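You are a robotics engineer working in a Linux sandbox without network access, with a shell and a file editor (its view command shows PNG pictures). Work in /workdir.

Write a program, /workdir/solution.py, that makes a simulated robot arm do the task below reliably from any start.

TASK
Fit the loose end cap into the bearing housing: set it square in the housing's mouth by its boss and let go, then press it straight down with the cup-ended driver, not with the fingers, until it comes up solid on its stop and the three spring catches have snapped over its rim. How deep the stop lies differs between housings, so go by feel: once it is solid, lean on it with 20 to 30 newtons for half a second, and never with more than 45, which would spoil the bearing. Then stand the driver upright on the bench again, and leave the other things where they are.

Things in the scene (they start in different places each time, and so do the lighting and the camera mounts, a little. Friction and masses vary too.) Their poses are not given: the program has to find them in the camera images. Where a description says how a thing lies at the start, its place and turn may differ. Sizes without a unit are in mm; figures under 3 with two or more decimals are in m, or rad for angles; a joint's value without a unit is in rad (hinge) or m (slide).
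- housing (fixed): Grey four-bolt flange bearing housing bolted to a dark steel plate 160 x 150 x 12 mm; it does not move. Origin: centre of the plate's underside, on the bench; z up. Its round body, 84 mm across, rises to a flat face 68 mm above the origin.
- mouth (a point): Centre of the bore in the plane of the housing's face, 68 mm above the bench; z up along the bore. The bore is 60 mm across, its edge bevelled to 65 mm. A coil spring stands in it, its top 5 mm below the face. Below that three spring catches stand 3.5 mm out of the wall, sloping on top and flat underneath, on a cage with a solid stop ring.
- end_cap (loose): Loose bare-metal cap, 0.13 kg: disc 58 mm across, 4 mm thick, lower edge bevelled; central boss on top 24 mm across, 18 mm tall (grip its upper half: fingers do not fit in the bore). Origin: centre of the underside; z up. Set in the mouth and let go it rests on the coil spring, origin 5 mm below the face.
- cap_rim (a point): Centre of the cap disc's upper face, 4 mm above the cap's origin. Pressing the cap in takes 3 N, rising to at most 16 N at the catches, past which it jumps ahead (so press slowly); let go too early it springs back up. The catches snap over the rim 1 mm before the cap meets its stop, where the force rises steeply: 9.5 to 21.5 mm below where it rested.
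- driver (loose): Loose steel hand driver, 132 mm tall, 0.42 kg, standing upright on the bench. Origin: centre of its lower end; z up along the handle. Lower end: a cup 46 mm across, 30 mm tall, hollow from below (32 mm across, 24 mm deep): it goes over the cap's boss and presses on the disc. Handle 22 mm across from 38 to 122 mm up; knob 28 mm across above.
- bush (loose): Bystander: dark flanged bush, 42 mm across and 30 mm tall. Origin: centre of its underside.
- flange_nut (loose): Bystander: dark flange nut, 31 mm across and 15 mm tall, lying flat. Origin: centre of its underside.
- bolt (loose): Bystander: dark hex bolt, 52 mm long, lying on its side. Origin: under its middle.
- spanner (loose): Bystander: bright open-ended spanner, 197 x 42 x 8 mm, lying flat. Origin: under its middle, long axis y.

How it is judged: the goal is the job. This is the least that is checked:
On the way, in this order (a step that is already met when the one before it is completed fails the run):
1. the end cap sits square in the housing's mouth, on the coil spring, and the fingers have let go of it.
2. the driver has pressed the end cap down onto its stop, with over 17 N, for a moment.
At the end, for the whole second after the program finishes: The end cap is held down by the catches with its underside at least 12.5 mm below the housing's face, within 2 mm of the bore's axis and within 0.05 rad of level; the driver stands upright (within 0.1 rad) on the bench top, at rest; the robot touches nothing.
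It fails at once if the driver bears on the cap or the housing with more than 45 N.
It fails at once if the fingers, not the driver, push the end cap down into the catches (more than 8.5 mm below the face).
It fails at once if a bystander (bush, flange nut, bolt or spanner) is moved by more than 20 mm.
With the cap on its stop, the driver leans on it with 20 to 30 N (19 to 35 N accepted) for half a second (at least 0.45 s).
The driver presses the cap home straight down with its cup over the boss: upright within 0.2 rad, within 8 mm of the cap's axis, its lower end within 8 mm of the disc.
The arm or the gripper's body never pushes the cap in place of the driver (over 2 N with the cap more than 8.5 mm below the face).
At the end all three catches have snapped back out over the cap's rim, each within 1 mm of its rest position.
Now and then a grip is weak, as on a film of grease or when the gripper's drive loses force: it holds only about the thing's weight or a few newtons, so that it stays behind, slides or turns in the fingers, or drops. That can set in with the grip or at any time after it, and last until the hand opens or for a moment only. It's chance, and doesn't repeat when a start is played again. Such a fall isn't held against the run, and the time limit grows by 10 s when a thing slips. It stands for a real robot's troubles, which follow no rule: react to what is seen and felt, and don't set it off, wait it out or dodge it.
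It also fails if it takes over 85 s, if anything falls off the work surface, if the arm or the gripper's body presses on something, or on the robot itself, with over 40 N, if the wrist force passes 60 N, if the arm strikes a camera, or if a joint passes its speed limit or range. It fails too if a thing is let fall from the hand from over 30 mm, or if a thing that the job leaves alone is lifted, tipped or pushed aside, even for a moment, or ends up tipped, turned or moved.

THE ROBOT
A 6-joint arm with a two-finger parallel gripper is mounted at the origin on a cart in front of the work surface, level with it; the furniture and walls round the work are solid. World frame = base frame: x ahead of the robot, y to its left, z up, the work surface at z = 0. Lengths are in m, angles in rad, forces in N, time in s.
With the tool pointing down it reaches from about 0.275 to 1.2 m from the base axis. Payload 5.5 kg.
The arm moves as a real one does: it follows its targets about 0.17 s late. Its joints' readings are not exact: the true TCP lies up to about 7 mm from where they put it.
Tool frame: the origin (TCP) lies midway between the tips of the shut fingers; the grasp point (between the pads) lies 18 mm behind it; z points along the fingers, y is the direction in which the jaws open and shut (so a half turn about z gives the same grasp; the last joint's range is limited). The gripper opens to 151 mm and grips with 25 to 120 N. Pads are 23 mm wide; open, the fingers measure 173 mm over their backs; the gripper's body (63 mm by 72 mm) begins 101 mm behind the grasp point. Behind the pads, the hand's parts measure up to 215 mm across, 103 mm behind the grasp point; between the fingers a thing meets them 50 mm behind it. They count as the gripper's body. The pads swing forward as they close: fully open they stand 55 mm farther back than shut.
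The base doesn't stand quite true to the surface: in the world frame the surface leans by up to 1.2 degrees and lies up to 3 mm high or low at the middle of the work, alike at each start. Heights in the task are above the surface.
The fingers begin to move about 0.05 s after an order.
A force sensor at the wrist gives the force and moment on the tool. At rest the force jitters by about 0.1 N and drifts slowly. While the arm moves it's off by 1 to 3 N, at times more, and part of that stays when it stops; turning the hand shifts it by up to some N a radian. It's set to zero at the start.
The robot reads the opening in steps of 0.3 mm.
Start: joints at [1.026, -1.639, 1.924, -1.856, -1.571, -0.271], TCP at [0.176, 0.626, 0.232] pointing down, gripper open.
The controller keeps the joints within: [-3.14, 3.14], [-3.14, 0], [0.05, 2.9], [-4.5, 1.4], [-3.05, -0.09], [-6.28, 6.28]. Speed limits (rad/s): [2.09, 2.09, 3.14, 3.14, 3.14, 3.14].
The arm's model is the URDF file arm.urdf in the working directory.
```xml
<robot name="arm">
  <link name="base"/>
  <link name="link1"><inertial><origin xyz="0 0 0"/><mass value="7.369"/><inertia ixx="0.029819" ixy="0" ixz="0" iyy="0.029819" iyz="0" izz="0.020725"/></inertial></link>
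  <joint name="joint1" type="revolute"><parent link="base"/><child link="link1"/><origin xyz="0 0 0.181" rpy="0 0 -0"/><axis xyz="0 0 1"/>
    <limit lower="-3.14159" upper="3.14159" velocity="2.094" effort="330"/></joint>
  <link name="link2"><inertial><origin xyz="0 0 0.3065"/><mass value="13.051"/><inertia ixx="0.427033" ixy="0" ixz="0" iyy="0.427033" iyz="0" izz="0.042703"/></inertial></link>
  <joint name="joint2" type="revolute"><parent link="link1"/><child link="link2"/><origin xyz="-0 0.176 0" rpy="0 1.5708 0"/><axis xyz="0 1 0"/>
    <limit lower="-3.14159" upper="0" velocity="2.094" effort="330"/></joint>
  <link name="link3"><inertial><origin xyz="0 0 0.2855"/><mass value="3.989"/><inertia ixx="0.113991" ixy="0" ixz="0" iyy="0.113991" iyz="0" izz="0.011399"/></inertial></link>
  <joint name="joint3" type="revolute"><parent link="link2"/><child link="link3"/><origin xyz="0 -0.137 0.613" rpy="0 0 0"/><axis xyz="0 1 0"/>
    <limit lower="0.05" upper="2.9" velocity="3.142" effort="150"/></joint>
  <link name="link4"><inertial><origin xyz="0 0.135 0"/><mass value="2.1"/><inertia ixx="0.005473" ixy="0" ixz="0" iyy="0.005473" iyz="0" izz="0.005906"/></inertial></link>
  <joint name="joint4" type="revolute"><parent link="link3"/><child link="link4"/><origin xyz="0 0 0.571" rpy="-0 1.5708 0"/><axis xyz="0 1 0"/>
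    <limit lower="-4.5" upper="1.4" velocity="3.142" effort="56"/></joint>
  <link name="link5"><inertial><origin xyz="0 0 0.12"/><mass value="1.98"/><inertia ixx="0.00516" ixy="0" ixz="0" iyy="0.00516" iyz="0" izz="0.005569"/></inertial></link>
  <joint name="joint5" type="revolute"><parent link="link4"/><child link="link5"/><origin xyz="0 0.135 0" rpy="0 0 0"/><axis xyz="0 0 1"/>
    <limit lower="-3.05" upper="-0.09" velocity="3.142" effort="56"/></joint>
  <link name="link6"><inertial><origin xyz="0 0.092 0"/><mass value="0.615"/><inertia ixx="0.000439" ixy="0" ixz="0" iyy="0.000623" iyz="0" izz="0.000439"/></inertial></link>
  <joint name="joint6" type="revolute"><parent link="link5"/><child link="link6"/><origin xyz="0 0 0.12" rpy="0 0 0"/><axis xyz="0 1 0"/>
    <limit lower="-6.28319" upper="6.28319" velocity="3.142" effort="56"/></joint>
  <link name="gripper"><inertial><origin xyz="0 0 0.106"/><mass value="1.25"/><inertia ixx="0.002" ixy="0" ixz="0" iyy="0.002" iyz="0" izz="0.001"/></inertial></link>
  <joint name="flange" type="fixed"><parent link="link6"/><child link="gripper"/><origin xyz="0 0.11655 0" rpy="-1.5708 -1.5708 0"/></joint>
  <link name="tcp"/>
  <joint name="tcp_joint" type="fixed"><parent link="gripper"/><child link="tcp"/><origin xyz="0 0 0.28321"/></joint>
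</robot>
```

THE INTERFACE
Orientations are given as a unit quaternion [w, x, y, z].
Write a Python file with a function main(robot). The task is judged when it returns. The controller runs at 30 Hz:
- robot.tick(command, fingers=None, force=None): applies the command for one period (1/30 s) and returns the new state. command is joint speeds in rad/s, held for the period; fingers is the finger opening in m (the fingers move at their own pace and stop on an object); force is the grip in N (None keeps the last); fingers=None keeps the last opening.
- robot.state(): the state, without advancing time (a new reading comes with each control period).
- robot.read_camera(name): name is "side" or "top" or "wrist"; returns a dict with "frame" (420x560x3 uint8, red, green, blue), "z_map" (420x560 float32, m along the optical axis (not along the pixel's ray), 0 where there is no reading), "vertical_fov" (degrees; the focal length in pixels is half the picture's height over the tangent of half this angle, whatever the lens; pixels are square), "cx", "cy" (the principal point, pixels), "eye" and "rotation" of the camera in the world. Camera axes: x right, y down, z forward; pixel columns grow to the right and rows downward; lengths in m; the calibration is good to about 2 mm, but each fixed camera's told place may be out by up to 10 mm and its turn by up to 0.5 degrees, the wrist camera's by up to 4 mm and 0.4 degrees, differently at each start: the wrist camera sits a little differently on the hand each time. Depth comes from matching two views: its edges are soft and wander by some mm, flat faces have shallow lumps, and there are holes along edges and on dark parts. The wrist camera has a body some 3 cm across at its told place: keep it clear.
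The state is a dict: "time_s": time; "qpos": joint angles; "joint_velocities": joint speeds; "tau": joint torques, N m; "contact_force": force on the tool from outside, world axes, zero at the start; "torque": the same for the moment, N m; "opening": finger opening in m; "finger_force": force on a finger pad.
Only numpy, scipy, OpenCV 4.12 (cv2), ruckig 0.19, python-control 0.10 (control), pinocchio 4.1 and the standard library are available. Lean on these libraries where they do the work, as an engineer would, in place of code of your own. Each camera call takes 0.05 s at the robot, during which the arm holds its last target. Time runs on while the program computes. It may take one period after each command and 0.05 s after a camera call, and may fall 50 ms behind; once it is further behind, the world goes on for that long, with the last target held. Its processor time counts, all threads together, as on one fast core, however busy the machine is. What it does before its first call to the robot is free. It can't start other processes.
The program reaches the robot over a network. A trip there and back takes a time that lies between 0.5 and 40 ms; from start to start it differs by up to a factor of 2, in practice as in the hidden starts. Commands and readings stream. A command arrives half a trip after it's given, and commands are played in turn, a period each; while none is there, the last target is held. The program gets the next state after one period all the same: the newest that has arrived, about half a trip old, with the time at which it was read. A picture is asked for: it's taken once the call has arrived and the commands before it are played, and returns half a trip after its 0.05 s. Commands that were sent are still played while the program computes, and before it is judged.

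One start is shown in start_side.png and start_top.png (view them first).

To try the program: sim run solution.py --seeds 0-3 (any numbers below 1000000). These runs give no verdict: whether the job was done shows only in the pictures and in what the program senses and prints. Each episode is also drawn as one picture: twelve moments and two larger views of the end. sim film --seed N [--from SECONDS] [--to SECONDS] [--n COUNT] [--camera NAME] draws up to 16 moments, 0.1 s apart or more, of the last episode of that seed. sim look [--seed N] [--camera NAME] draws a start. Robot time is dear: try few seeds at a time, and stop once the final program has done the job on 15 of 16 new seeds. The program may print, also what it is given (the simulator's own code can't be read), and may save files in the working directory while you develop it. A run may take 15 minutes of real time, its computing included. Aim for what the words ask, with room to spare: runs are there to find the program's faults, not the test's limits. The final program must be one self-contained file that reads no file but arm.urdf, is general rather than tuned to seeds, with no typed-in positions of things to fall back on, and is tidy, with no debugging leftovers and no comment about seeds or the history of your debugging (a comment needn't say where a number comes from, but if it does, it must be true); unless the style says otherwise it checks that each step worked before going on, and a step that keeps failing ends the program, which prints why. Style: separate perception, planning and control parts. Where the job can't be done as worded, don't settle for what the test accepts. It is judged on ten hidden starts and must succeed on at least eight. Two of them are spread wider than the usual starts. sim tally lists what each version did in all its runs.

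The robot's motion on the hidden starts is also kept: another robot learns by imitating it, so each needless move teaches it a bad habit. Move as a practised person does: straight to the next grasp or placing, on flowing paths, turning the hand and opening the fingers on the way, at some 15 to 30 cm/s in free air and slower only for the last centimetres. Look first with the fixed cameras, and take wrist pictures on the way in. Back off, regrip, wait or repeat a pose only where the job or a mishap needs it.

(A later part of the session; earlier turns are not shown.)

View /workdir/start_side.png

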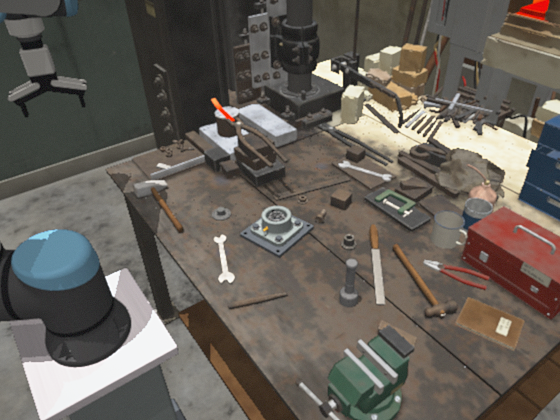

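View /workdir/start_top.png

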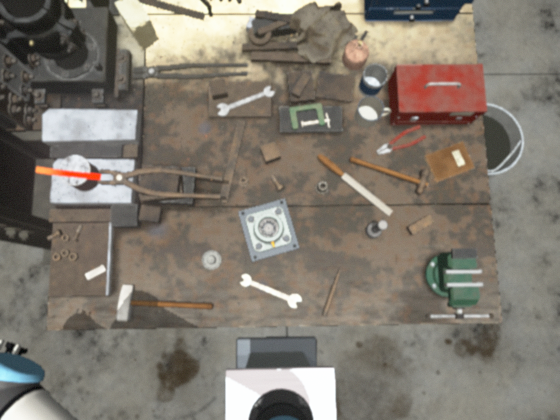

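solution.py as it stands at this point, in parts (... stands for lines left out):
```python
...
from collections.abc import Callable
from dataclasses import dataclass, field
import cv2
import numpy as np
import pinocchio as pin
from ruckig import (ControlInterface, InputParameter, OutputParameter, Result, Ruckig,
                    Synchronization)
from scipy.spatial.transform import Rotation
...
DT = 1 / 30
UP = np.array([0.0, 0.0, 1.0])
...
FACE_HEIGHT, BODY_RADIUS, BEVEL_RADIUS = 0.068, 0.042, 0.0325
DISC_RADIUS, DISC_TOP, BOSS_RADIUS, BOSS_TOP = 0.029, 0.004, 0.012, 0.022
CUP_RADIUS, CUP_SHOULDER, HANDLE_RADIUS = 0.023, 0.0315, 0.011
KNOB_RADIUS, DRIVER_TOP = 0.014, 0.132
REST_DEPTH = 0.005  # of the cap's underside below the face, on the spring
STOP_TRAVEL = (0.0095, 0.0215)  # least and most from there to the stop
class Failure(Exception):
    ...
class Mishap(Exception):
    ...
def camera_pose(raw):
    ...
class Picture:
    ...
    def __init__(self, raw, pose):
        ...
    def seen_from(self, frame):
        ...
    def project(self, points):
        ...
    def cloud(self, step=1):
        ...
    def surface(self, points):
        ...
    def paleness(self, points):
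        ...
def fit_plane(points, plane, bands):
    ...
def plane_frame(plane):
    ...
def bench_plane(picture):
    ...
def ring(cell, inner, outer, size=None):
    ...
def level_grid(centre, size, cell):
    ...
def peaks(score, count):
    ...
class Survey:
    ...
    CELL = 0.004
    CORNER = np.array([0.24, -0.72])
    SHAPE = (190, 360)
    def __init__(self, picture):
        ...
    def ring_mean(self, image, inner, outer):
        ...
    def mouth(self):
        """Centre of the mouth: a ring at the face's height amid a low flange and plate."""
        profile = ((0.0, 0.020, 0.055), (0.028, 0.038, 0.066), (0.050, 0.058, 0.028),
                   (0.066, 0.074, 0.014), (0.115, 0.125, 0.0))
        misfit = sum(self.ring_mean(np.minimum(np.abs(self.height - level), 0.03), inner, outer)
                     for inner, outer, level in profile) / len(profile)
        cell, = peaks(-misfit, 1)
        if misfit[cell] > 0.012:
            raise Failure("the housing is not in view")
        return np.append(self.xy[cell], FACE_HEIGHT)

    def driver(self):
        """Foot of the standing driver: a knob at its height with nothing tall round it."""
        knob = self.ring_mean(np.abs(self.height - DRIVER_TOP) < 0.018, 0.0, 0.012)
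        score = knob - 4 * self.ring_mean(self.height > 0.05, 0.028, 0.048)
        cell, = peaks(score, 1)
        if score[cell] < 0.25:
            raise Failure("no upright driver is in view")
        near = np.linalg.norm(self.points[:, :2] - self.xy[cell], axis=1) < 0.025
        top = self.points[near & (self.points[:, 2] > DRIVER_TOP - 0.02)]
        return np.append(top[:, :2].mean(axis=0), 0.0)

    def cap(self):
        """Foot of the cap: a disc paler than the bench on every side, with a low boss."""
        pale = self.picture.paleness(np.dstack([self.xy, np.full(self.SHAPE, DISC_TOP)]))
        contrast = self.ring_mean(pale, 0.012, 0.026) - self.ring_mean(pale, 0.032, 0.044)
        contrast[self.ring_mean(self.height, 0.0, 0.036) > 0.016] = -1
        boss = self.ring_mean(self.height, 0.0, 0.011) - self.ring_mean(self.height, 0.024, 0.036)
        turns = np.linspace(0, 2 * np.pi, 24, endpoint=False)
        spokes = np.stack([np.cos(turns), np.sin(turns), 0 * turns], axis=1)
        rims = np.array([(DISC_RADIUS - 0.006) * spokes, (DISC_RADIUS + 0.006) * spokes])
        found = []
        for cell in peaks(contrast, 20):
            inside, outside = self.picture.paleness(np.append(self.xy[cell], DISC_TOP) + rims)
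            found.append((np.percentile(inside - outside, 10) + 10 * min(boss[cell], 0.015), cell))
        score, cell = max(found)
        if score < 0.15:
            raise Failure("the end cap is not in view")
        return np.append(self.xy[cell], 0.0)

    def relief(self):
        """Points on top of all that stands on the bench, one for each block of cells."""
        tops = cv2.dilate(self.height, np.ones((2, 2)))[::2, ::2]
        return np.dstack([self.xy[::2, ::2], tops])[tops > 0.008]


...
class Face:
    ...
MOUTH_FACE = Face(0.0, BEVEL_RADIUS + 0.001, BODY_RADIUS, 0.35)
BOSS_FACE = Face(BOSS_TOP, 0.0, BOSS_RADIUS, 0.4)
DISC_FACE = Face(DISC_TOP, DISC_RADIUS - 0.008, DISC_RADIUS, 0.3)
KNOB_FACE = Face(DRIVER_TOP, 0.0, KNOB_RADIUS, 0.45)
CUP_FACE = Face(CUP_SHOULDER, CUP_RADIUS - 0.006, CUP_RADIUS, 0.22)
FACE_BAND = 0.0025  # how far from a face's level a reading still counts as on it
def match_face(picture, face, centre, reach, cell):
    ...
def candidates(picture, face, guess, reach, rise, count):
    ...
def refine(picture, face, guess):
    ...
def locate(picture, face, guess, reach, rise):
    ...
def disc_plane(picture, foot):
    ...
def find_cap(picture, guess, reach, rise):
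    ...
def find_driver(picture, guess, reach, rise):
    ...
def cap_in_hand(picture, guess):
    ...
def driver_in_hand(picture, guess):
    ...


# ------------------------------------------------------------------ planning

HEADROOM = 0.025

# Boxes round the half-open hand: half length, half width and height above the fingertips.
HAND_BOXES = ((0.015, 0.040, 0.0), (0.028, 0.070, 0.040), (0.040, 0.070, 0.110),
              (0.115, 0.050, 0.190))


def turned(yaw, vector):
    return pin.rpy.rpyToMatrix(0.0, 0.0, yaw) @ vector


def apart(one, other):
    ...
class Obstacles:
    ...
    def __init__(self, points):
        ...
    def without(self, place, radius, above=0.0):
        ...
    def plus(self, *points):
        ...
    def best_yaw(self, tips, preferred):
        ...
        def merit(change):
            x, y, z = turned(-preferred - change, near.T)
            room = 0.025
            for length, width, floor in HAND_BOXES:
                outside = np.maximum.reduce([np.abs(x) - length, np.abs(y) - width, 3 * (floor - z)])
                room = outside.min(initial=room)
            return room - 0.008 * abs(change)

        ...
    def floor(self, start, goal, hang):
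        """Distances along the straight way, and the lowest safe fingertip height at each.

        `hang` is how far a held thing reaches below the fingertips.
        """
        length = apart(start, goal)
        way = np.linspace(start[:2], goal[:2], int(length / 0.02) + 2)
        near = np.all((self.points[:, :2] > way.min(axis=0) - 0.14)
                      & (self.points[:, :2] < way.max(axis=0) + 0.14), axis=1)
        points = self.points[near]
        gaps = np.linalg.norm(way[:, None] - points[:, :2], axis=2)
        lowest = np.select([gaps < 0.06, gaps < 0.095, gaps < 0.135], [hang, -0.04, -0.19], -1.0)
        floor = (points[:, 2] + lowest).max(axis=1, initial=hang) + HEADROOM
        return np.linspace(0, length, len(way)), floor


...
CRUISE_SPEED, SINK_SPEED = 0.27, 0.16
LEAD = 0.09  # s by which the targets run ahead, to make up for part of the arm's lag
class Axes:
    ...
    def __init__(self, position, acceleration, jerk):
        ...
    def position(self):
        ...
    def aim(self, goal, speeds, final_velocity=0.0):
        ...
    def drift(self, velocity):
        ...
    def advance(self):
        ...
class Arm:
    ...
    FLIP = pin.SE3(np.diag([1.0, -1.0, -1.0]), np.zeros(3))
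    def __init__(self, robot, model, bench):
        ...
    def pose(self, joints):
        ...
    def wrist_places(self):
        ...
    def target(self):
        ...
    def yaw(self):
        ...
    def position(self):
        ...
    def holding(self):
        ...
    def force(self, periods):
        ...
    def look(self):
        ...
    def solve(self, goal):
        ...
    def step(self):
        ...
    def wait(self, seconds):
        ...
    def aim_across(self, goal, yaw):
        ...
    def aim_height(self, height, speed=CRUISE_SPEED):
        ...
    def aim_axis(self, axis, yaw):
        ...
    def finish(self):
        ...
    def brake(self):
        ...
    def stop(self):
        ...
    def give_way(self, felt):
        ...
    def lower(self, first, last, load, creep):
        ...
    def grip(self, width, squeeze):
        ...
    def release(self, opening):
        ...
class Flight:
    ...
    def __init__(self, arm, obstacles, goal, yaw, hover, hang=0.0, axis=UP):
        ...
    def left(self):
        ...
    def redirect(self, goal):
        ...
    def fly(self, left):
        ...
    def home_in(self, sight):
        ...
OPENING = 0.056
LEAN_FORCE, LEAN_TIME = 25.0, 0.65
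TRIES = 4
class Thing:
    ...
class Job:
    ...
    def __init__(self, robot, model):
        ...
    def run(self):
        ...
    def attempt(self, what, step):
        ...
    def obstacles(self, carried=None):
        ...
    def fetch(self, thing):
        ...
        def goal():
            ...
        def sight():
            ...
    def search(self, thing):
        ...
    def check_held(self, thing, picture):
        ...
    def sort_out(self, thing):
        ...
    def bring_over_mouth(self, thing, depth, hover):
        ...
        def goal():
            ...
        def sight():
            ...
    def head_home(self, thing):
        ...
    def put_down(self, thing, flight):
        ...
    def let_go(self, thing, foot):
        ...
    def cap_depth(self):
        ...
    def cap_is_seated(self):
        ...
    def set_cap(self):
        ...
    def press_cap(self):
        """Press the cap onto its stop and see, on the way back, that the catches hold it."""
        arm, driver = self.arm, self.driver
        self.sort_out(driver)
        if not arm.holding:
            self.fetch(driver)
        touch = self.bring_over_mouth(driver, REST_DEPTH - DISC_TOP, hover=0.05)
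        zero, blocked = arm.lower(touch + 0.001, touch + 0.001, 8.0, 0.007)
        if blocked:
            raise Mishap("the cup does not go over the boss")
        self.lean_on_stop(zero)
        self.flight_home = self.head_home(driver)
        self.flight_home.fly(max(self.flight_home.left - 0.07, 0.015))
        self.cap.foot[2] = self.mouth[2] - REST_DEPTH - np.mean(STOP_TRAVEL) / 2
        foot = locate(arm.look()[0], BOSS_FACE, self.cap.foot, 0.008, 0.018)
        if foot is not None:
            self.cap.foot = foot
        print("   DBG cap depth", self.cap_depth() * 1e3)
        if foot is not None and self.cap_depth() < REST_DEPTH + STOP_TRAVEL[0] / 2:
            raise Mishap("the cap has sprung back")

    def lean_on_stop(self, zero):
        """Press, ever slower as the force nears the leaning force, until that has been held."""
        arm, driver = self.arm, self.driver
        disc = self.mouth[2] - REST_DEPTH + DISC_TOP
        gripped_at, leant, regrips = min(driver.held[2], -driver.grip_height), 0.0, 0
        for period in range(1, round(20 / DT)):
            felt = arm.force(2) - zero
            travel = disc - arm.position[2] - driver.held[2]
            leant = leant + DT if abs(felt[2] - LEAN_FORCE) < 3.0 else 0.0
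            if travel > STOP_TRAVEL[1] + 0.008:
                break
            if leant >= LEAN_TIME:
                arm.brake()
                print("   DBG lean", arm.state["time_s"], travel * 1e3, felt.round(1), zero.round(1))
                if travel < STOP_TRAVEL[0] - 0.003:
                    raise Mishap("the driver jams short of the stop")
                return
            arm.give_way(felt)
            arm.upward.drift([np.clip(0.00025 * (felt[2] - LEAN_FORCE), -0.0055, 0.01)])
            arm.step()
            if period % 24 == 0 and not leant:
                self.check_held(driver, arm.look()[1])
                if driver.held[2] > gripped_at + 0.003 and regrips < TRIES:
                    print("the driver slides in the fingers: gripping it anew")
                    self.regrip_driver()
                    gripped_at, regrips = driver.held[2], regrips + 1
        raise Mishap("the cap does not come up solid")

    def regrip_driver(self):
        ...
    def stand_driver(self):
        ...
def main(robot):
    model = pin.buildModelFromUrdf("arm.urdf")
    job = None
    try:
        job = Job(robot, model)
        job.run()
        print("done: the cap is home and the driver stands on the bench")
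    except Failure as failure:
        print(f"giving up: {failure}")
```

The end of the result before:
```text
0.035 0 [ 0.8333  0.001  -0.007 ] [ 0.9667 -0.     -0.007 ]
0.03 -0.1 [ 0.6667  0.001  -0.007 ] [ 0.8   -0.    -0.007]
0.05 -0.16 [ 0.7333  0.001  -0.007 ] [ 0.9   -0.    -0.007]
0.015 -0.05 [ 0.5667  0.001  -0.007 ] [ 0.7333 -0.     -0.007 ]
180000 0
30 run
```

```bash
cd /workdir; python3 - <<'E'
import pickle,glob,numpy as np,cv2
s=open('solution.py').read()
s=s.replace("        if misfit[cell] > 0.012:","        LOG.append([round(float(misfit[c])*1e3,1) for c in peaks(-misfit,2)])\n        if misfit[cell] > 0.012:")
s=s.replace("        if score[cell] < 0.25:","        LOG.append([round(float(score[cell]),2),round(float(score[np.linalg.norm(self.xy-self.xy[cell],axis=2)>.05].max()),2)])\n        if score[cell] < 0.25:")
s=s.replace("        if score < 0.15:","        LOG.append([round(float(f[0]),2) for f in sorted(found)[::-1][:2]])\n        if score < 0.15:")
LOG=[];exec(s)
raws=[pickle.load(open(f,'rb')) for f in glob.glob('tops/*')]+[pickle.load(open(f,'rb'))[1][0][2] for f in glob.glob('logs/*')]
for raw in raws:
    LOG.clear();S=Survey(Picture(raw,camera_pose(raw)));m,d,c=S.mouth(),S.driver(),S.cap()
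    O=Obstacles(S.relief()).without(c,.035).without(d,.04);y0=np.arctan2(m[1],m[0]);y=O.without(m,.055).best_yaw(m,y0)
    print(*LOG,m[:2].round(2),d[:2].round(2),c[:2].round(2),np.degrees([y-y0,O.best_yaw(d+.075*UP,y)-y,O.best_yaw(c+.012*UP,y)-y]).round())
E
```

```text
[5.6, 13.3] [0.74, 0.11] [0.46, 0.11] [ 0.51 -0.03] [ 0.45 -0.34] [0.43 0.2 ] [0. 0. 0.]
[6.2, 13.5] [0.82, 0.06] [0.48, 0.1] [0.44 0.  ] [0.58 0.18] [ 0.48 -0.24] [0. 0. 0.]
[5.6, 14.2] [0.65, 0.06] [0.51, 0.08] [0.46 0.03] [0.42 0.21] [ 0.56 -0.26] [0. 0. 0.]
[6.2, 12.9] [0.78, 0.0] [0.7, 0.06] [ 0.59 -0.06] [ 0.49 -0.32] [0.5  0.24] [0. 0. 0.]
[6.4, 12.6] [0.73, 0.32] [0.58, 0.07] [0.57 0.04] [0.47 0.33] [ 0.45 -0.26] [ 0.  0. 40.]
[5.6, 13.3] [0.81, 0.37] [0.51, 0.08] [0.48 0.  ] [ 0.47 -0.37] [0.5  0.27] [  0. -10.   0.]
[6.6, 13.4] [0.63, 0.3] [0.71, 0.08] [ 0.57 -0.05] [ 0.49 -0.28] [0.52 0.25] [ 0.  0. 70.]
[5.7, 13.0] [0.68, 0.11] [0.59, 0.09] [ 0.6  -0.04] [ 0.49 -0.31] [0.42 0.18] [0. 0. 0.]
[6.7, 13.0] [0.7, 0.13] [0.69, 0.09] [0.5  0.04] [0.46 0.38] [ 0.56 -0.13] [0. 0. 0.]
[5.9, 12.8] [0.86, 0.06] [0.48, 0.12] [ 0.53 -0.07] [0.41 0.35] [ 0.58 -0.28] [  0.  30. -10.]
[6.0, 13.0] [0.64, 0.03] [0.53, 0.14] [0.47 0.01] [ 0.45 -0.4 ] [0.4  0.26] [ 0. 50.  0.]
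[5.7, 12.9] [0.73, 0.07] [0.6, 0.11] [0.5  0.09] [0.5  0.34] [ 0.45 -0.23] [0. 0. 0.]
[5.7, 13.0] [0.61, 0.07] [0.56, 0.1] [ 0.61 -0.  ] [ 0.41 -0.34] [0.41 0.29] [ 0.  0. 10.]
[5.9, 12.8] [0.67, 0.07] [0.41, 0.08] [ 0.59 -0.06] [0.41 0.17] [ 0.39 -0.3 ] [0. 0. 0.]
[5.7, 12.8] [0.78, 0.02] [0.54, 0.07] [ 0.5  -0.03] [ 0.5  -0.28] [0.51 0.19] [ 0.  0. 40.]
[5.3, 13.0] [0.59, 0.19] [0.61, 0.1] [0.53 0.03] [0.49 0.33] [ 0.56 -0.19] [ 0.  0. 40.]
[4.7, 12.4] [0.72, 0.05] [0.53, 0.1] [0.52 0.06] [ 0.42 -0.26] [0.54 0.2 ] [ 0.  0. 20.]
[6.3, 13.5] [0.65, 0.0] [0.4, 0.19] [0.47 0.  ] [ 0.34 -0.34] [0.45 0.24] [  0.   0. -10.]
[6.8, 13.4] [0.84, 0.04] [0.28, 0.17] [0.54 0.04] [0.44 0.21] [ 0.39 -0.33] [ 0.  0. 10.]
[5.9, 13.8] [0.71, 0.05] [0.64, 0.12] [0.59 0.02] [0.47 0.13] [ 0.57 -0.16] [  0.   0. -90.]
[6.4, 13.2] [0.62, 0.14] [0.53, 0.1] [ 0.48 -0.05] [ 0.44 -0.33] [0.51 0.23] [0. 0. 0.]
[4.8, 12.8] [0.78, 0.02] [0.41, 0.14] [0.5  0.05] [ 0.51 -0.3 ] [0.52 0.24] [0. 0. 0.]
[7.6, 12.7] [0.91, 0.19] [0.55, 0.08] [ 0.5  -0.04] [ 0.51 -0.26] [0.56 0.23] [  0.   0. -90.]
[6.0, 12.7] [0.86, 0.0] [0.33, 0.16] [0.5  0.06] [ 0.52 -0.35] [0.4  0.31] [0. 0. 0.]
[6.0, 12.6] [0.85, 0.03] [0.46, 0.12] [0.48 0.03] [0.44 0.22] [ 0.51 -0.17] [ 0.  0. 80.]
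[6.0, 13.4] [0.84, 0.34] [0.59, 0.09] [ 0.64 -0.06] [ 0.46 -0.15] [0.4  0.24] [ 0.  0. 70.]
[6.1, 12.6] [0.89, 0.03] [0.48, 0.14] [ 0.61 -0.05] [ 0.46 -0.39] [0.51 0.36] [ 0. 60. 60.]
[5.5, 12.6] [0.51, 0.0] [0.76, 0.11] [ 0.47 -0.  ] [0.42 0.28] [ 0.58 -0.17] [  0.   0. -20.]
Traceback (most recent call last):
  File "<stdin>", line 9, in <module>
  File "<string>", line 199, in cap
Failure: the end cap is not in view
```

```bash
cd /workdir; python3 - <<'E'
import pickle,glob,numpy as np,cv2
s=open('solution.py').read()
s=s.replace("        if score < 0.15:","        LOG.append([(round(float(f[0]),2),self.xy[f[1]].round(2).tolist(),round(float(boss[f[1]]),3)) for f in sorted(found)[::-1][:3]])\n        if score < 0.0:")
LOG=[];exec(s)
raws=[pickle.load(open(f,'rb')) for f in glob.glob('tops/*')]+[pickle.load(open(f,'rb'))[1][0][2] for f in glob.glob('logs/*')]
ims=[]
for raw in raws:
    LOG.clear();S=Survey(Picture(raw,camera_pose(raw)));c=S.cap()
    if LOG[0][0][0]<.34: print(LOG);ims.append(cv2.resize(raw['frame'][170:320,130:430,::-1],None,fx=3,fy=3,interpolation=cv2.INTER_CUBIC))
if len(ims)%2: ims.append(ims[0]*0)
cv2.imwrite('a.png',np.vstack([np.hstack(ims[i:i+2]) for i in range(0,len(ims),2)]))
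E
```

View /workdir/a.png

```text
[[(0.28, [0.39, -0.33], 0.015), (0.17, [0.38, 0.47], 0.017), (0.12, [0.31, -0.6], 0.033)]]
[[(0.33, [0.4, 0.31], 0.016), (0.16, [0.36, 0.46], 0.01), (0.07, [0.36, -0.01], 0.007)]]
[[(0.09, [0.37, 0.45], 0.011), (0.08, [0.94, 0.16], 0.006), (0.07, [1.0, 0.02], 0.008)]]
[[(0.23, [0.47, 0.27], 0.013), (0.12, [0.37, 0.44], 0.013), (0.1, [0.82, -0.34], 0.009)]]
[[(0.26, [0.39, 0.18], 0.014), (0.12, [0.36, 0.46], 0.009), (0.08, [0.36, -0.08], 0.009)]]
```

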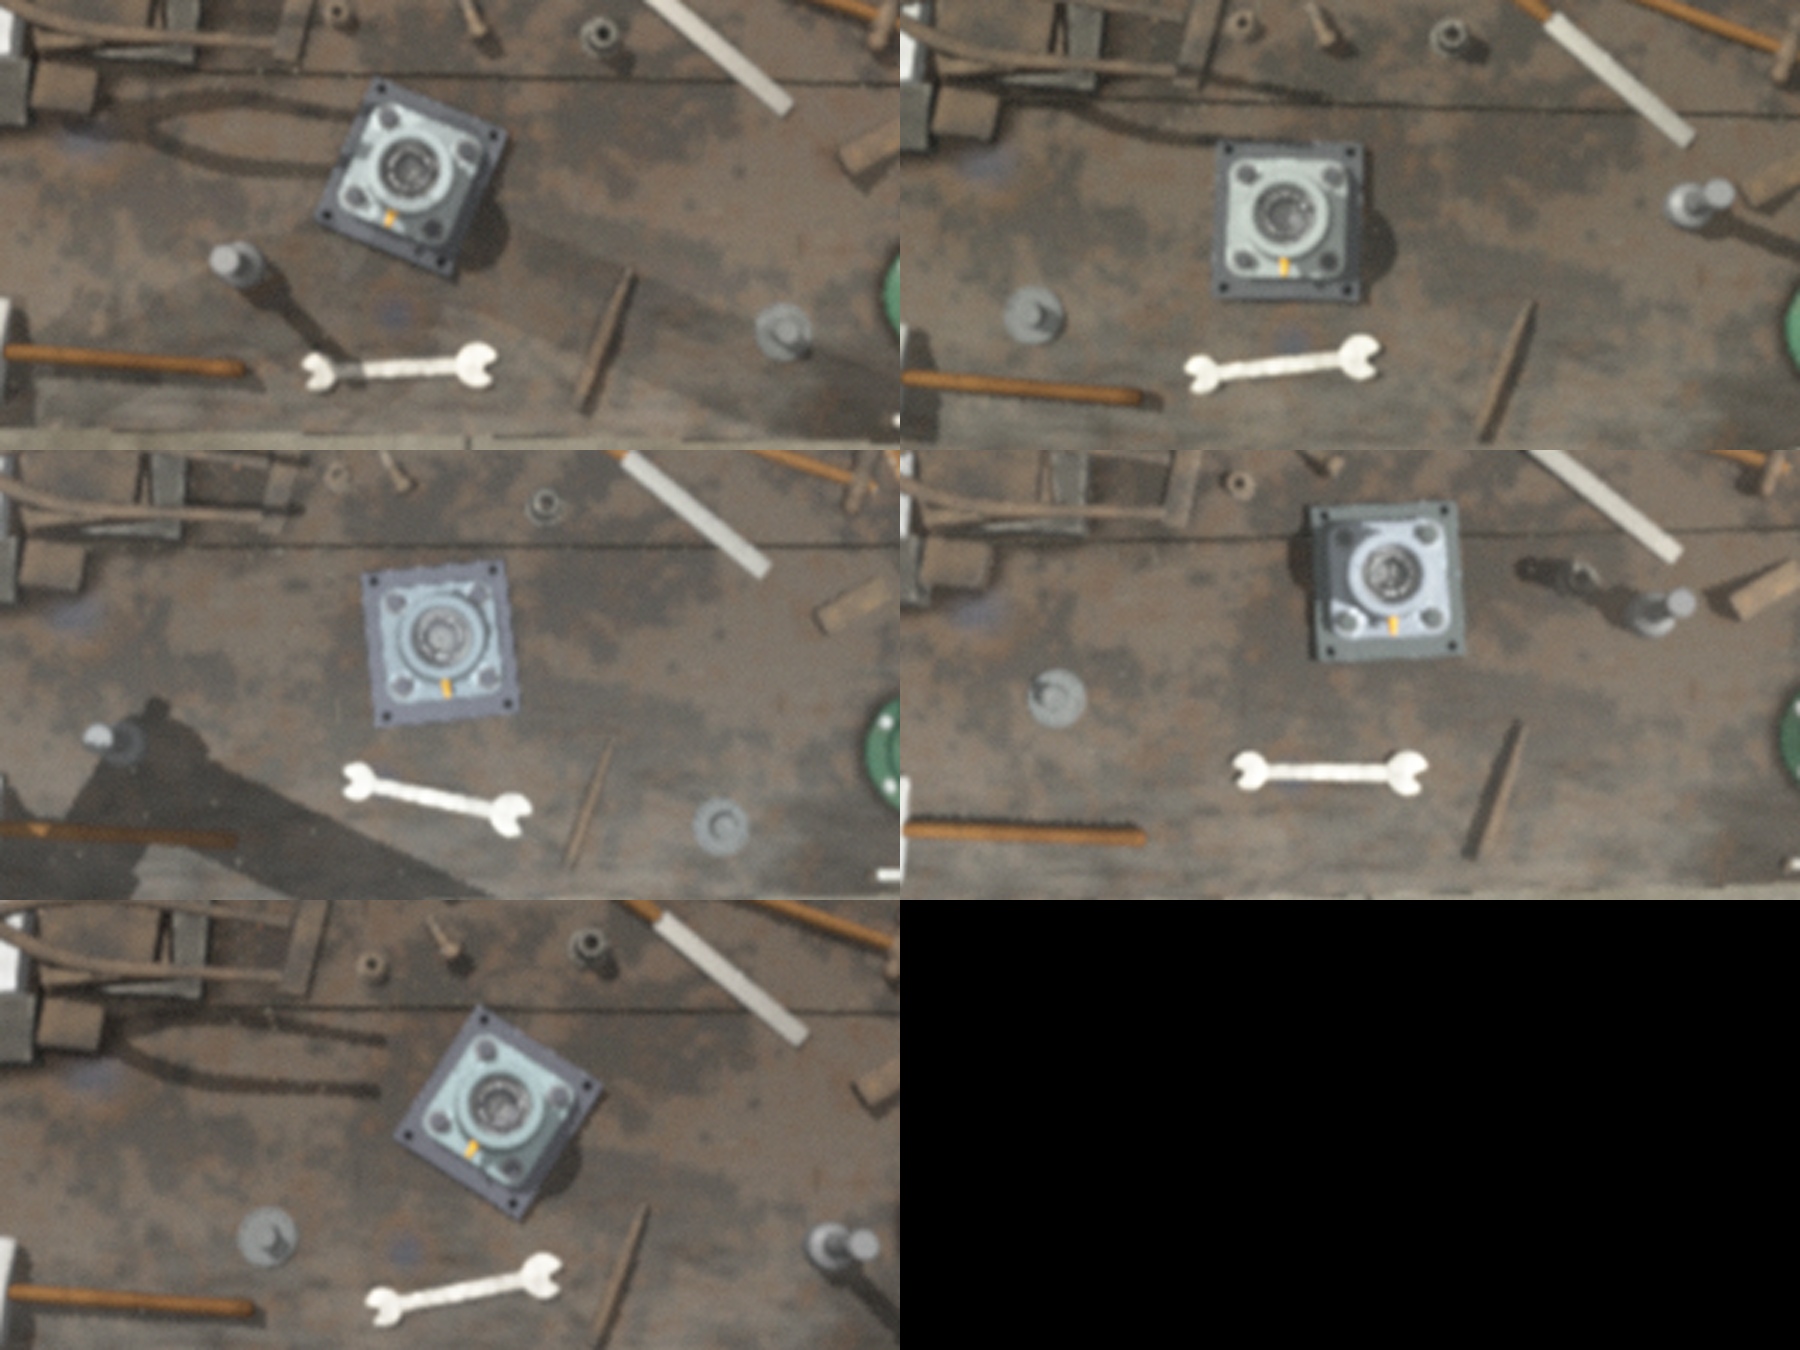

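```bash
cd /workdir; python3 - <<'E'
s=open('solution.py').read()
a=s.index("        pale = self.picture.paleness(np.dstack");b=s.index("    def relief(self)")
s=s[:a]+'''        pale = self.picture.paleness(np.dstack([self.xy, np.full(self.SHAPE, DISC_TOP)]))
        turns = np.linspace(0, 2 * np.pi, 16, endpoint=False)
        contrast = 0.0
        for spoke in np.stack([np.cos(turns), np.sin(turns)], axis=1) / self.CELL:
            inside, outside = (np.roll(pale, -np.rint(radius * spoke).astype(int), axis=(0, 1))
                               for radius in (DISC_RADIUS - 0.006, DISC_RADIUS + 0.006))
            contrast += np.clip((inside - outside) / 0.15, -1, 1) / len(turns)
        around = self.ring_mean(self.height, 0.024, 0.040)
        boss = self.ring_mean(self.height, 0.0, 0.011) - around
        score = contrast + np.minimum(boss / 0.012, 1) / 2 - np.maximum(around - 0.006, 0) / 0.01
        score[cv2.dilate(self.height, np.ones((7, 7))) > BOSS_TOP + 0.010] = 0
        cell, = peaks(score, 1)
        if score[cell] < 0.9:
            raise Failure("the end cap is not in view")
        return np.append(self.xy[cell], 0.0)

'''+s[b:]
s=s.replace("[tops > 0.008]","[tops > 0.018]").replace('"""Points on top of all that stands on the bench, one','"""Points on top of all that stands up from the bench, one')
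s=s.replace("floor = (points[:, 2] + lowest).max(axis=1, initial=hang) + HEADROOM","floor = (points[:, 2] + lowest).max(axis=1, initial=hang + 0.015) + HEADROOM")
s=s.replace("""            room = 0.025
            for length, width, floor in HAND_BOXES:
                outside = np.maximum.reduce([np.abs(x) - length, np.abs(y) - width, 3 * (floor - z)])
                room = outside.min(initial=room)
""","""            room = 0.02
            for length, width, floor in HAND_BOXES:
                outside = np.maximum(np.abs(x) - length, np.abs(y) - width)
                room = outside[z > floor].min(initial=room)
""").replace("""HAND_BOXES = ((0.015, 0.040, 0.0), (0.028, 0.070, 0.040), (0.040, 0.070, 0.110),
              (0.115, 0.050, 0.190))""","""HAND_BOXES = ((0.015, 0.040, 0.0), (0.025, 0.062, 0.040), (0.040, 0.060, 0.100),
              (0.115, 0.050, 0.180))""")
open('solution.py','w').write(s)
E
cat > chk.py <<'E'
import pickle,glob,numpy as np,cv2,time
s=open('solution.py').read()
for t in ("0.25","0.9"):
  s=s.replace("        if score[cell] < %s:"%t,"        LOG.append([round(float(score[cell]),2),round(float(score[np.linalg.norm(self.xy-self.xy[cell],axis=2)>.05].max()),2)])\n        if score[cell] < -5:")
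LOG=[];exec(s)
raws=[pickle.load(open(f,'rb')) for f in glob.glob('tops/*')]+[pickle.load(open(f,'rb'))[1][0][2] for f in glob.glob('logs/*')]
for raw in raws:
    t=time.time();LOG.clear();S=Survey(Picture(raw,camera_pose(raw)));m,d,c=S.mouth(),S.driver(),S.cap()
    O=Obstacles(S.relief()).without(c,.035).without(d,.04);y0=np.arctan2(m[1],m[0]);y=O.without(m,.055).best_yaw(m,y0)
    print(*LOG,m[:2].round(2),d[:2].round(2),c[:2].round(2),np.degrees([y-y0,O.best_yaw(d+.075*UP,y)-y,O.best_yaw(c+.012*UP,y)-y]).round())
print(time.time()-t)
E
python3 chk.py
```

```text
[0.74, 0.11] [1.5, 0.97] [ 0.51 -0.03] [ 0.45 -0.34] [0.43 0.2 ] [0. 0. 0.]
[0.82, 0.06] [1.5, 1.03] [0.44 0.  ] [0.58 0.18] [ 0.49 -0.24] [0. 0. 0.]
[0.65, 0.06] [1.5, 0.98] [0.46 0.03] [0.42 0.21] [ 0.56 -0.26] [0. 0. 0.]
[0.78, 0.0] [1.5, 1.04] [ 0.59 -0.06] [ 0.49 -0.32] [0.5  0.24] [0. 0. 0.]
[0.73, 0.32] [1.5, 0.95] [0.57 0.04] [0.47 0.33] [ 0.45 -0.26] [0. 0. 0.]
[0.81, 0.37] [1.5, 1.0] [0.48 0.  ] [ 0.47 -0.37] [0.5  0.27] [0. 0. 0.]
[0.63, 0.3] [1.5, 1.08] [ 0.57 -0.05] [ 0.49 -0.28] [0.52 0.26] [0. 0. 0.]
[0.68, 0.11] [1.5, 1.02] [ 0.6  -0.04] [ 0.49 -0.31] [0.42 0.18] [0. 0. 0.]
[0.7, 0.13] [1.5, 1.05] [0.5  0.04] [0.46 0.38] [ 0.56 -0.12] [0. 0. 0.]
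[0.86, 0.06] [1.5, 0.97] [ 0.53 -0.07] [0.41 0.35] [ 0.58 -0.28] [  0. -10.   0.]
[0.64, 0.03] [1.5, 1.22] [0.47 0.01] [ 0.45 -0.4 ] [0.4  0.26] [  0. -10.   0.]
[0.73, 0.07] [1.5, 1.11] [0.5  0.09] [0.5  0.34] [ 0.45 -0.23] [0. 0. 0.]
[0.61, 0.07] [1.5, 0.93] [ 0.61 -0.  ] [ 0.41 -0.34] [0.41 0.28] [0. 0. 0.]
[0.67, 0.07] [1.5, 0.96] [ 0.59 -0.06] [0.41 0.17] [ 0.39 -0.31] [0. 0. 0.]
[0.78, 0.02] [1.5, 0.98] [ 0.5  -0.03] [ 0.5  -0.28] [0.51 0.19] [0. 0. 0.]
[0.59, 0.19] [1.5, 0.99] [0.53 0.03] [0.49 0.33] [ 0.56 -0.2 ] [0. 0. 0.]
[0.72, 0.05] [1.5, 1.06] [0.52 0.06] [ 0.42 -0.26] [0.54 0.19] [0. 0. 0.]
[0.65, 0.0] [1.5, 1.03] [0.47 0.  ] [ 0.34 -0.34] [0.45 0.24] [0. 0. 0.]
[0.84, 0.04] [1.5, 0.97] [0.54 0.04] [0.44 0.21] [ 0.39 -0.33] [0. 0. 0.]
[0.71, 0.05] [1.5, 1.01] [0.59 0.02] [0.47 0.13] [ 0.56 -0.16] [0. 0. 0.]
[0.62, 0.14] [1.5, 1.09] [ 0.48 -0.05] [ 0.44 -0.33] [0.51 0.24] [0. 0. 0.]
[0.78, 0.02] [1.5, 1.09] [0.5  0.05] [ 0.51 -0.3 ] [0.52 0.24] [0. 0. 0.]
[0.91, 0.19] [1.5, 0.95] [ 0.5  -0.04] [ 0.51 -0.26] [0.56 0.23] [0. 0. 0.]
[0.86, 0.0] [1.49, 1.02] [0.5  0.06] [ 0.52 -0.35] [0.4  0.31] [0. 0. 0.]
[0.85, 0.03] [1.5, 1.03] [0.48 0.03] [0.44 0.22] [ 0.52 -0.17] [0. 0. 0.]
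[0.84, 0.34] [1.5, 1.03] [ 0.64 -0.06] [ 0.46 -0.15] [0.4  0.25] [0. 0. 0.]
[0.89, 0.03] [1.5, 1.04] [ 0.61 -0.05] [ 0.46 -0.39] [0.5  0.36] [ 0. 10.  0.]
[0.51, 0.0] [1.5, 1.02] [ 0.47 -0.  ] [0.42 0.28] [ 0.58 -0.17] [0. 0. 0.]
[0.78, 0.0] [1.5, 1.02] [ 0.52 -0.02] [0.43 0.3 ] [ 0.34 -0.3 ] [0. 0. 0.]
[0.8, 0.07] [1.5, 0.94] [ 0.57 -0.01] [0.5  0.27] [ 0.5  -0.29] [0. 0. 0.]
[0.82, 0.16] [1.42, 1.07] [ 0.58 -0.06] [ 0.54 -0.33] [0.47 0.28] [0. 0. 0.]
[0.84, 0.11] [1.5, 0.95] [ 0.6  -0.09] [0.5  0.34] [ 0.53 -0.23] [0. 0. 0.]
[0.79, 0.09] [1.5, 1.07] [ 0.49 -0.  ] [ 0.48 -0.23] [0.51 0.21] [0. 0. 0.]
[0.79, 0.27] [1.5, 0.97] [ 0.64 -0.09] [0.47 0.32] [ 0.48 -0.14] [0. 0. 0.]
[0.71, 0.25] [1.5, 0.95] [0.47 0.15] [0.45 0.33] [ 0.48 -0.3 ] [0. 0. 0.]
[0.83, 0.21] [1.5, 1.09] [ 0.55 -0.02] [0.52 0.32] [ 0.53 -0.26] [0. 0. 0.]
[0.66, 0.36] [1.48, 0.99] [ 0.61 -0.05] [0.46 0.38] [ 0.42 -0.32] [0. 0. 0.]
[0.73, 0.02] [1.5, 1.09] [0.58 0.04] [ 0.53 -0.19] [0.58 0.2 ] [0. 0. 0.]
[0.7, 0.08] [1.5, 1.2] [0.61 0.04] [0.44 0.22] [ 0.47 -0.31] [0. 0. 0.]
[0.7, 0.0] [1.5, 0.93] [ 0.54 -0.04] [ 0.42 -0.39] [0.45 0.31] [  0. -40.   0.]
[0.68, 0.06] [1.5, 1.05] [0.6  0.06] [0.43 0.16] [ 0.38 -0.28] [0. 0. 0.]
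[0.75, 0.04] [1.5, 0.95] [0.5  0.04] [ 0.52 -0.32] [0.54 0.2 ] [0. 0. 0.]
[0.91, 0.19] [1.5, 1.12] [0.57 0.07] [0.53 0.31] [ 0.46 -0.3 ] [0. 0. 0.]
[0.8, 0.3] [1.5, 1.04] [0.51 0.04] [ 0.43 -0.33] [0.42 0.17] [0. 0. 0.]
[0.77, 0.31] [1.5, 1.0] [ 0.64 -0.06] [ 0.47 -0.25] [0.44 0.27] [0. 0. 0.]
[0.72, 0.06] [1.5, 0.92] [0.54 0.05] [0.4  0.21] [ 0.52 -0.14] [0. 0. 0.]
[0.73, 0.0] [1.5, 0.99] [ 0.5 -0. ] [ 0.49 -0.37] [0.4  0.27] [0. 0. 0.]
[0.76, 0.12] [1.42, 1.22] [ 0.52 -0.04] [ 0.39 -0.36] [0.39 0.19] [  0. -40.   0.]
[0.61, 0.11] [1.5, 1.18] [0.56 0.03] [ 0.38 -0.36] [0.48 0.28] [0. 0. 0.]
[0.58, 0.11] [1.39, 1.04] [0.54 0.06] [ 0.55 -0.23] [0.51 0.28] [0. 0. 0.]
[0.97, 0.55] [1.5, 0.99] [0.52 0.08] [0.45 0.29] [ 0.54 -0.25] [0. 0. 0.]
0.05194520950317383
```

```bash
cd /workdir; cp solution.py s0.py; for v in "(inside - outside - 0.06) / 0.10" "(inside - outside - 0.09) / 0.08" "(inside - outside - 0.04) / 0.08"; do sed "s|(inside - outside) / 0.15|$v|" s0.py > solution.py; python3 chk.py | python3 -c "
import sys,re,numpy as np
a=np.array([[float(x) for x in re.findall(r'\[(.*?)\]',l)[1].split(',')] for l in sys.stdin if '[' in l]);print(np.sort(a[:,0])[:4],np.sort(a[:,1])[-4:],np.sort(a[:,0]-a[:,1])[:4])"; done; cp s0.py solution.py
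```

```text
[1.37 1.37 1.39 1.48] [1.05 1.09 1.1  1.12] [0.27 0.38 0.41 0.45]
[1.33 1.36 1.39 1.46] [0.94 0.99 1.   1.05] [0.33 0.45 0.51 0.56]
[1.39 1.39 1.43 1.48] [1.1  1.17 1.17 1.19] [0.24 0.33 0.33 0.4 ]
```

```bash
cd /workdir; python3 - <<'E'
s=open('solution.py').read()
def rep(a,b):
    global s
    assert s.count(a)==1,a
    s=s.replace(a,b)
rep("(inside - outside) / 0.15","(inside - outside - 0.09) / 0.08")
rep("if score[cell] < 0.9:","if score[cell] < 0.8:")
a=s.index("        self.flight_home = self.head_home(driver)");b=s.index("    def lean_on_stop")
s=s[:a]+'''        self.flight_home = self.head_home(driver)
        self.check_caught(self.flight_home)

    def check_caught(self, flight):
        """Look at the boss as the driver leaves it, to see that the cap has stayed down."""
        middle = self.mouth - (REST_DEPTH + STOP_TRAVEL[1] / 2) * UP
        for _ in range(3):
            flight.fly(max(flight.left - 0.07, 0.015))
            foot = locate(self.arm.look()[0], BOSS_FACE, middle, 0.008, 0.015)
            if foot is not None:
                self.cap.foot = foot
                if self.cap_depth() < REST_DEPTH + STOP_TRAVEL[0] / 2:
                    raise Mishap("the cap has sprung back")
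                print(f"the cap is held {self.cap_depth() * 1000:.1f} mm below the face")
                return
        print("the cap is hidden from the camera; only feel says that it is home")

'''+s[b:]
a=s.index("    job = None\n")
s=s[:a]+'''    try:
        Job(robot, model).run()
    except Failure as failure:
        print(f"giving up: {failure}")
    else:
        print("done: the cap is home and the driver stands on the bench")
'''
open('solution.py','w').write(s)
E
inj(){ (cat solution.py rec.py inj.py; echo "INJ=$2") > dev$1.py; sim run dev$1.py --seeds $1-$1 > out$1.txt; }
inj 4 "(1,1.85,2.1,0.028)" & inj 6 "(1,1.3,1.55,0.028)" & inj 5 "(1,1.55,1.8,0.028)" & inj 8 "(2,0.45,0.8,0.032)" & wait; for i in 4 5 6 8; do grep -vE "DBG (0\.0|cap 0.[0-3]|held cap)" out$i.txt; done
```

```text
seed 4: ran (23.97 s, 0.19 s of it while the program computed)
  peaks (forces smoothed over 0.04 s; joint_speed as a share of its limit): {'wrist_N': 18.95, 'joint_speed': 0.34}
  printed:
       DBG cap 0.88 0.67 [ 543.5 -269.6    5.3] [-0.007  0.008  1.   ] 17.8
       DBG cap 0.40 0.35 [ 527.8 -257.8  -12.6] [0.    0.006 1.   ] 4.7
       DBG cap 0.86 0.72 [ 543.4 -270.5    5. ] [-0.004  0.005  1.   ] 18.1
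       DBG grip 5.225 0.020159999999999997 45.34787714481354 [-0.7  1.3  6.7]
    setting the cap in the mouth: it slipped out of the fingers DBG 7.1917 [ 0.559 -0.03   0.091]
       DBG cap 0.91 0.71 [558.4 -30.1  66.4] [-0.006  0.012  1.   ] 17.9
       DBG cap 0.51 0.31 [617.6 -12.9  16.6] [0.371 0.102 0.923] 13.3
       DBG cap 0.52 0.28 [467.  -52.9  -6.9] [-0.065  0.004  0.998] 10.7
       DBG cap 0.48 0.29 [575.7 -90.1  15. ] [ 0.142 -0.365  0.92 ] 11.1
       DBG cap 0.44 0.58 [696.7  38.    6. ] [-0.012 -0.001  1.   ] 23.6
       DBG cap 0.48 0.36 [ 588.  -118.4   -5. ] [ 0.005 -0.013  1.   ] 11.5
       DBG cap 0.45 0.44 [650.1  -8.   -5.6] [-0.004  0.006  1.   ] 12.0
       DBG cap 0.43 0.52 [713.3  65.2  -2.5] [-0.01   0.005  1.   ] 15.5
       DBG grip 11.1417 0.019039999999999998 69.63691872010749 [-0.6 -0.3  6.7]
       DBG lean 18.2833 12.427713230592191 [-2.9  1.9 23.6] [ 0.1  0.2 -4.9]
    the cap is held 15.9 mm below the face
       DBG stand True 0.18556273761377584
    done: the cap is home and the driver stands on the bench
    log logs/403281.pkl
    WEAK 7.1 7.1
seed 4 drawn, picture: /workdir/pics/film_78_4.png
1 run
seed 5: ran (11.69 s, 0.53 s of it while the program computed)
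  peaks (forces smoothed over 0.04 s; joint_speed as a share of its limit): {'wrist_N': 13.7, 'joint_speed': 0.29}
  printed:
       DBG cap 0.89 0.65 [514.4 209.    0.9] [-0.008  0.013  1.   ] 17.7
       DBG cap 0.82 0.73 [5.151e+02 2.070e+02 1.000e-01] [-0.008  0.008  1.   ] 17.9
       DBG grip 3.55 0.020159999999999997 45.21405078470707 [-0.6 -0.6  6.6]
    setting the cap in the mouth: the cap has turned in the fingers DBG 5.1083 [ 0.501 -0.002  0.119]
    setting the cap in the mouth: it slipped out of the fingers DBG 5.2417 [ 0.5   -0.006  0.111]
       DBG cap 0.57 0.31 [550.7  21.5  13.8] [0.333 0.239 0.912] 13.1
       DBG cap 0.52 0.26 [528.4 -63.   14.4] [ 0.171 -0.327  0.93 ] 12.9
       DBG cap 0.57 0.77 [607.4 113.   -7.8] [-0.001  0.009  1.   ] 14.1
       DBG cap 0.48 0.42 [547.2 -87.9  -7.2] [-0.    -0.005  1.   ] 12.0
       DBG cap 0.42 0.10 [500.  -15.4  53.2] [-0.091 -0.061  0.994] 18.2
       DBG cap 0.41 0.26 [531.4  32.4   4.9] [0.011 0.052 0.999] 13.1
       DBG cap 0.40 0.28 [ 387.7 -167.9   -6.7] [0.001 0.004 1.   ] 12.5
       DBG cap 0.42 0.44 [580.9  33.2  -8.9] [-0.001  0.016  1.   ] 11.8
       DBG cap 0.54 0.28 [551.2  22.   13.7] [0.324 0.23  0.918] 12.9
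       DBG cap 0.48 0.25 [529.7 -63.5  14.8] [ 0.331 -0.149  0.932] 14.0
       DBG cap 0.51 0.33 [416.1 -54.5  -8.6] [-0.033  0.005  0.999] 11.6
       DBG cap 0.45 0.34 [579.8  32.8  -8.4] [0.028 0.036 0.999] 11.6
       DBG cap 0.47 0.33 [546.9 -88.3  -7.2] [0.005 0.035 0.999] 12.1
       DBG cap 0.43 0.33 [449.   68.7 -10.1] [-0.002 -0.004  1.   ] 11.8
       DBG cap 0.44 0.21 [444.8 -39.1  13.7] [-0.374 -0.186  0.908] 10.6
       DBG cap 0.47 0.56 [340.  203.1  -3. ] [0.008 0.003 1.   ] 21.3
       DBG cap 0.58 0.30 [468.1  45.7  13.4] [-0.213  0.33   0.92 ] 12.5
       DBG cap 0.53 0.33 [552.   22.8  14.6] [0.332 0.198 0.922] 13.1
       DBG cap 0.46 0.73 [607.7 113.5  -7. ] [-0.005  0.011  1.   ] 13.0
       DBG cap 0.45 0.42 [581.2  34.7  -7.5] [-0.003  0.036  0.999] 11.6
       DBG cap 0.48 0.23 [415.  -50.9  -8.1] [-0.106  0.028  0.994] 9.4
       DBG cap 0.42 0.00 [653.  263.6  23.1] [0. 0. 1.] 18.0
       DBG cap 0.61 0.49 [ 618.  -348.   -10.7] [-0.005 -0.002  1.   ] 6.0
       DBG cap 0.54 0.33 [528.  -62.6  12.3] [ 0.183 -0.365  0.913] 12.2
       DBG cap 0.56 0.27 [551.3  21.4  11.9] [0.362 0.176 0.916] 12.6
       DBG cap 0.50 0.33 [580.3  33.9 -10.5] [0.027 0.015 1.   ] 11.7
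       DBG cap 0.45 0.30 [ 659.1 -298.6   -8.4] [-0.037  0.007  0.999] 8.7
       DBG cap 0.50 0.11 [499.7 -13.8  53. ] [ 0.177 -0.105  0.979] 20.5
       DBG cap 0.46 0.42 [ 635.9 -325.8   -9.7] [-0.001  0.01   1.   ] 7.0
       DBG cap 0.41 0.54 [ 385.6 -169.    -6.4] [0.002 0.007 1.   ] 13.8
       DBG cap 0.43 0.48 [548.5 -90.   -8.9] [ 0.003 -0.003  1.   ] 11.6
    giving up: the cap is not to be found the right way up
    log logs/378922.pkl
    WEAK 5.0 5.0
seed 5 drawn, picture: /workdir/pics/film_77_5.png
1 run
seed 6: ran (26.67 s, 0.18 s of it while the program computed)
  peaks (forces smoothed over 0.04 s; joint_speed as a share of its limit): {'wrist_N': 19.96, 'joint_speed': 0.28}
  printed:
       DBG cap 0.83 0.75 [407.8 266.7   4.6] [-0.005 -0.001  1.   ] 18.0
       DBG cap 0.83 0.69 [407.  265.7   4.3] [-0.016 -0.003  1.   ] 17.9
       DBG grip 3.2583 0.019319999999999997 44.93319869041443 [-1.  -0.7  7.8]
    setting the cap in the mouth: the cap has turned in the fingers DBG 4.4583 [0.46  0.107 0.12 ]
    setting the cap in the mouth: it slipped out of the fingers DBG 4.6 [0.47  0.077 0.12 ]
       DBG cap 0.88 0.65 [451.4 134.1   2.9] [ 0.003 -0.005  1.   ] 17.7
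       DBG cap 0.55 0.26 [537.  -55.7  17.1] [ 0.315 -0.27   0.91 ] 13.0
       DBG cap 0.43 0.56 [338.7 205.7   3.3] [0.    0.004 1.   ] 22.3
       DBG cap 0.46 0.29 [549.4  31.3  16.5] [0.278 0.317 0.907] 12.8
       DBG cap 0.46 0.31 [658.1 162.3 -12. ] [-0.045  0.003  0.999] 6.5
       DBG cap 0.44 0.45 [576.4  46.6  -5.9] [0.007 0.006 1.   ] 12.2
       DBG cap 0.45 0.38 [557.  -78.5  -5.4] [ 0.039 -0.002  0.999] 11.3
       DBG cap 0.46 0.46 [342.2 -15.6 -12.4] [0.001 0.01  1.   ] 5.3
       DBG cap 0.79 0.67 [451.8 134.    3. ] [-0.007 -0.001  1.   ] 17.7
       DBG cap 0.80 0.72 [451.3 135.4   3.6] [-0.007  0.005  1.   ] 17.9
       DBG grip 7.4083 0.0196 44.91916984319687 [-1.1 -0.7  8.1]
       DBG seat 0.25255608657083484 [0.1 0.2 0.2]
       DBG cap 0.85 0.81 [499.3  -4.6  66.8] [-0.002  0.002  1.   ] 18.0
       DBG grip 13.3 0.019039999999999998 70.0263539404461 [-0.3  0.1  5.8]
       DBG lean 20.95 14.677105320246103 [-3.2  1.  24.2] [ 0.1 -0.1 -4. ]
    the cap is held 18.9 mm below the face
       DBG stand True 0.12377729920996783
    done: the cap is home and the driver stands on the bench
    log logs/384928.pkl
seed 6 drawn, picture: /workdir/pics/film_75_6.png
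1 run
seed 8: ran (27.25 s, 0.15 s of it while the program computed)
  peaks (forces smoothed over 0.04 s; joint_speed as a share of its limit): {'wrist_N': 20.19, 'joint_speed': 0.44}
  printed:
       DBG cap 0.87 0.67 [452.9 312.5   8.1] [-0.012 -0.003  1.   ] 18.0
       DBG cap 0.89 0.75 [453.3 312.6   6.9] [-0.012  0.001  1.   ] 18.0
       DBG grip 3.1167 0.0196 45.144201815128326 [-1.2  0.5  6.9]
       DBG seat 0.40408020790295984 [ 0.  -0.2  0.2]
       DBG cap 0.89 0.75 [545.4 -37.4  69.5] [-0.006  0.011  1.   ] 17.7
       DBG grip 9.775 0.019039999999999998 69.53809621101723 [-0.3  1.3  6.4]
    pressing the cap home: it slipped out of the fingers DBG 10.375 [ 0.418 -0.385  0.164]
       DBG grip 13.4917 0.019039999999999998 70.2028052093965 [-0.2  1.   5.4]
       DBG lean 21.3917 15.444437263778338 [-3.1  0.8 23.9] [-0.   0.9 -3.9]
    the cap is held 19.4 mm below the face
       DBG stand True -0.23228418516833826
    done: the cap is home and the driver stands on the bench
    log logs/377710.pkl
seed 8 drawn, picture: /workdir/pics/film_76_8.png
1 run
```

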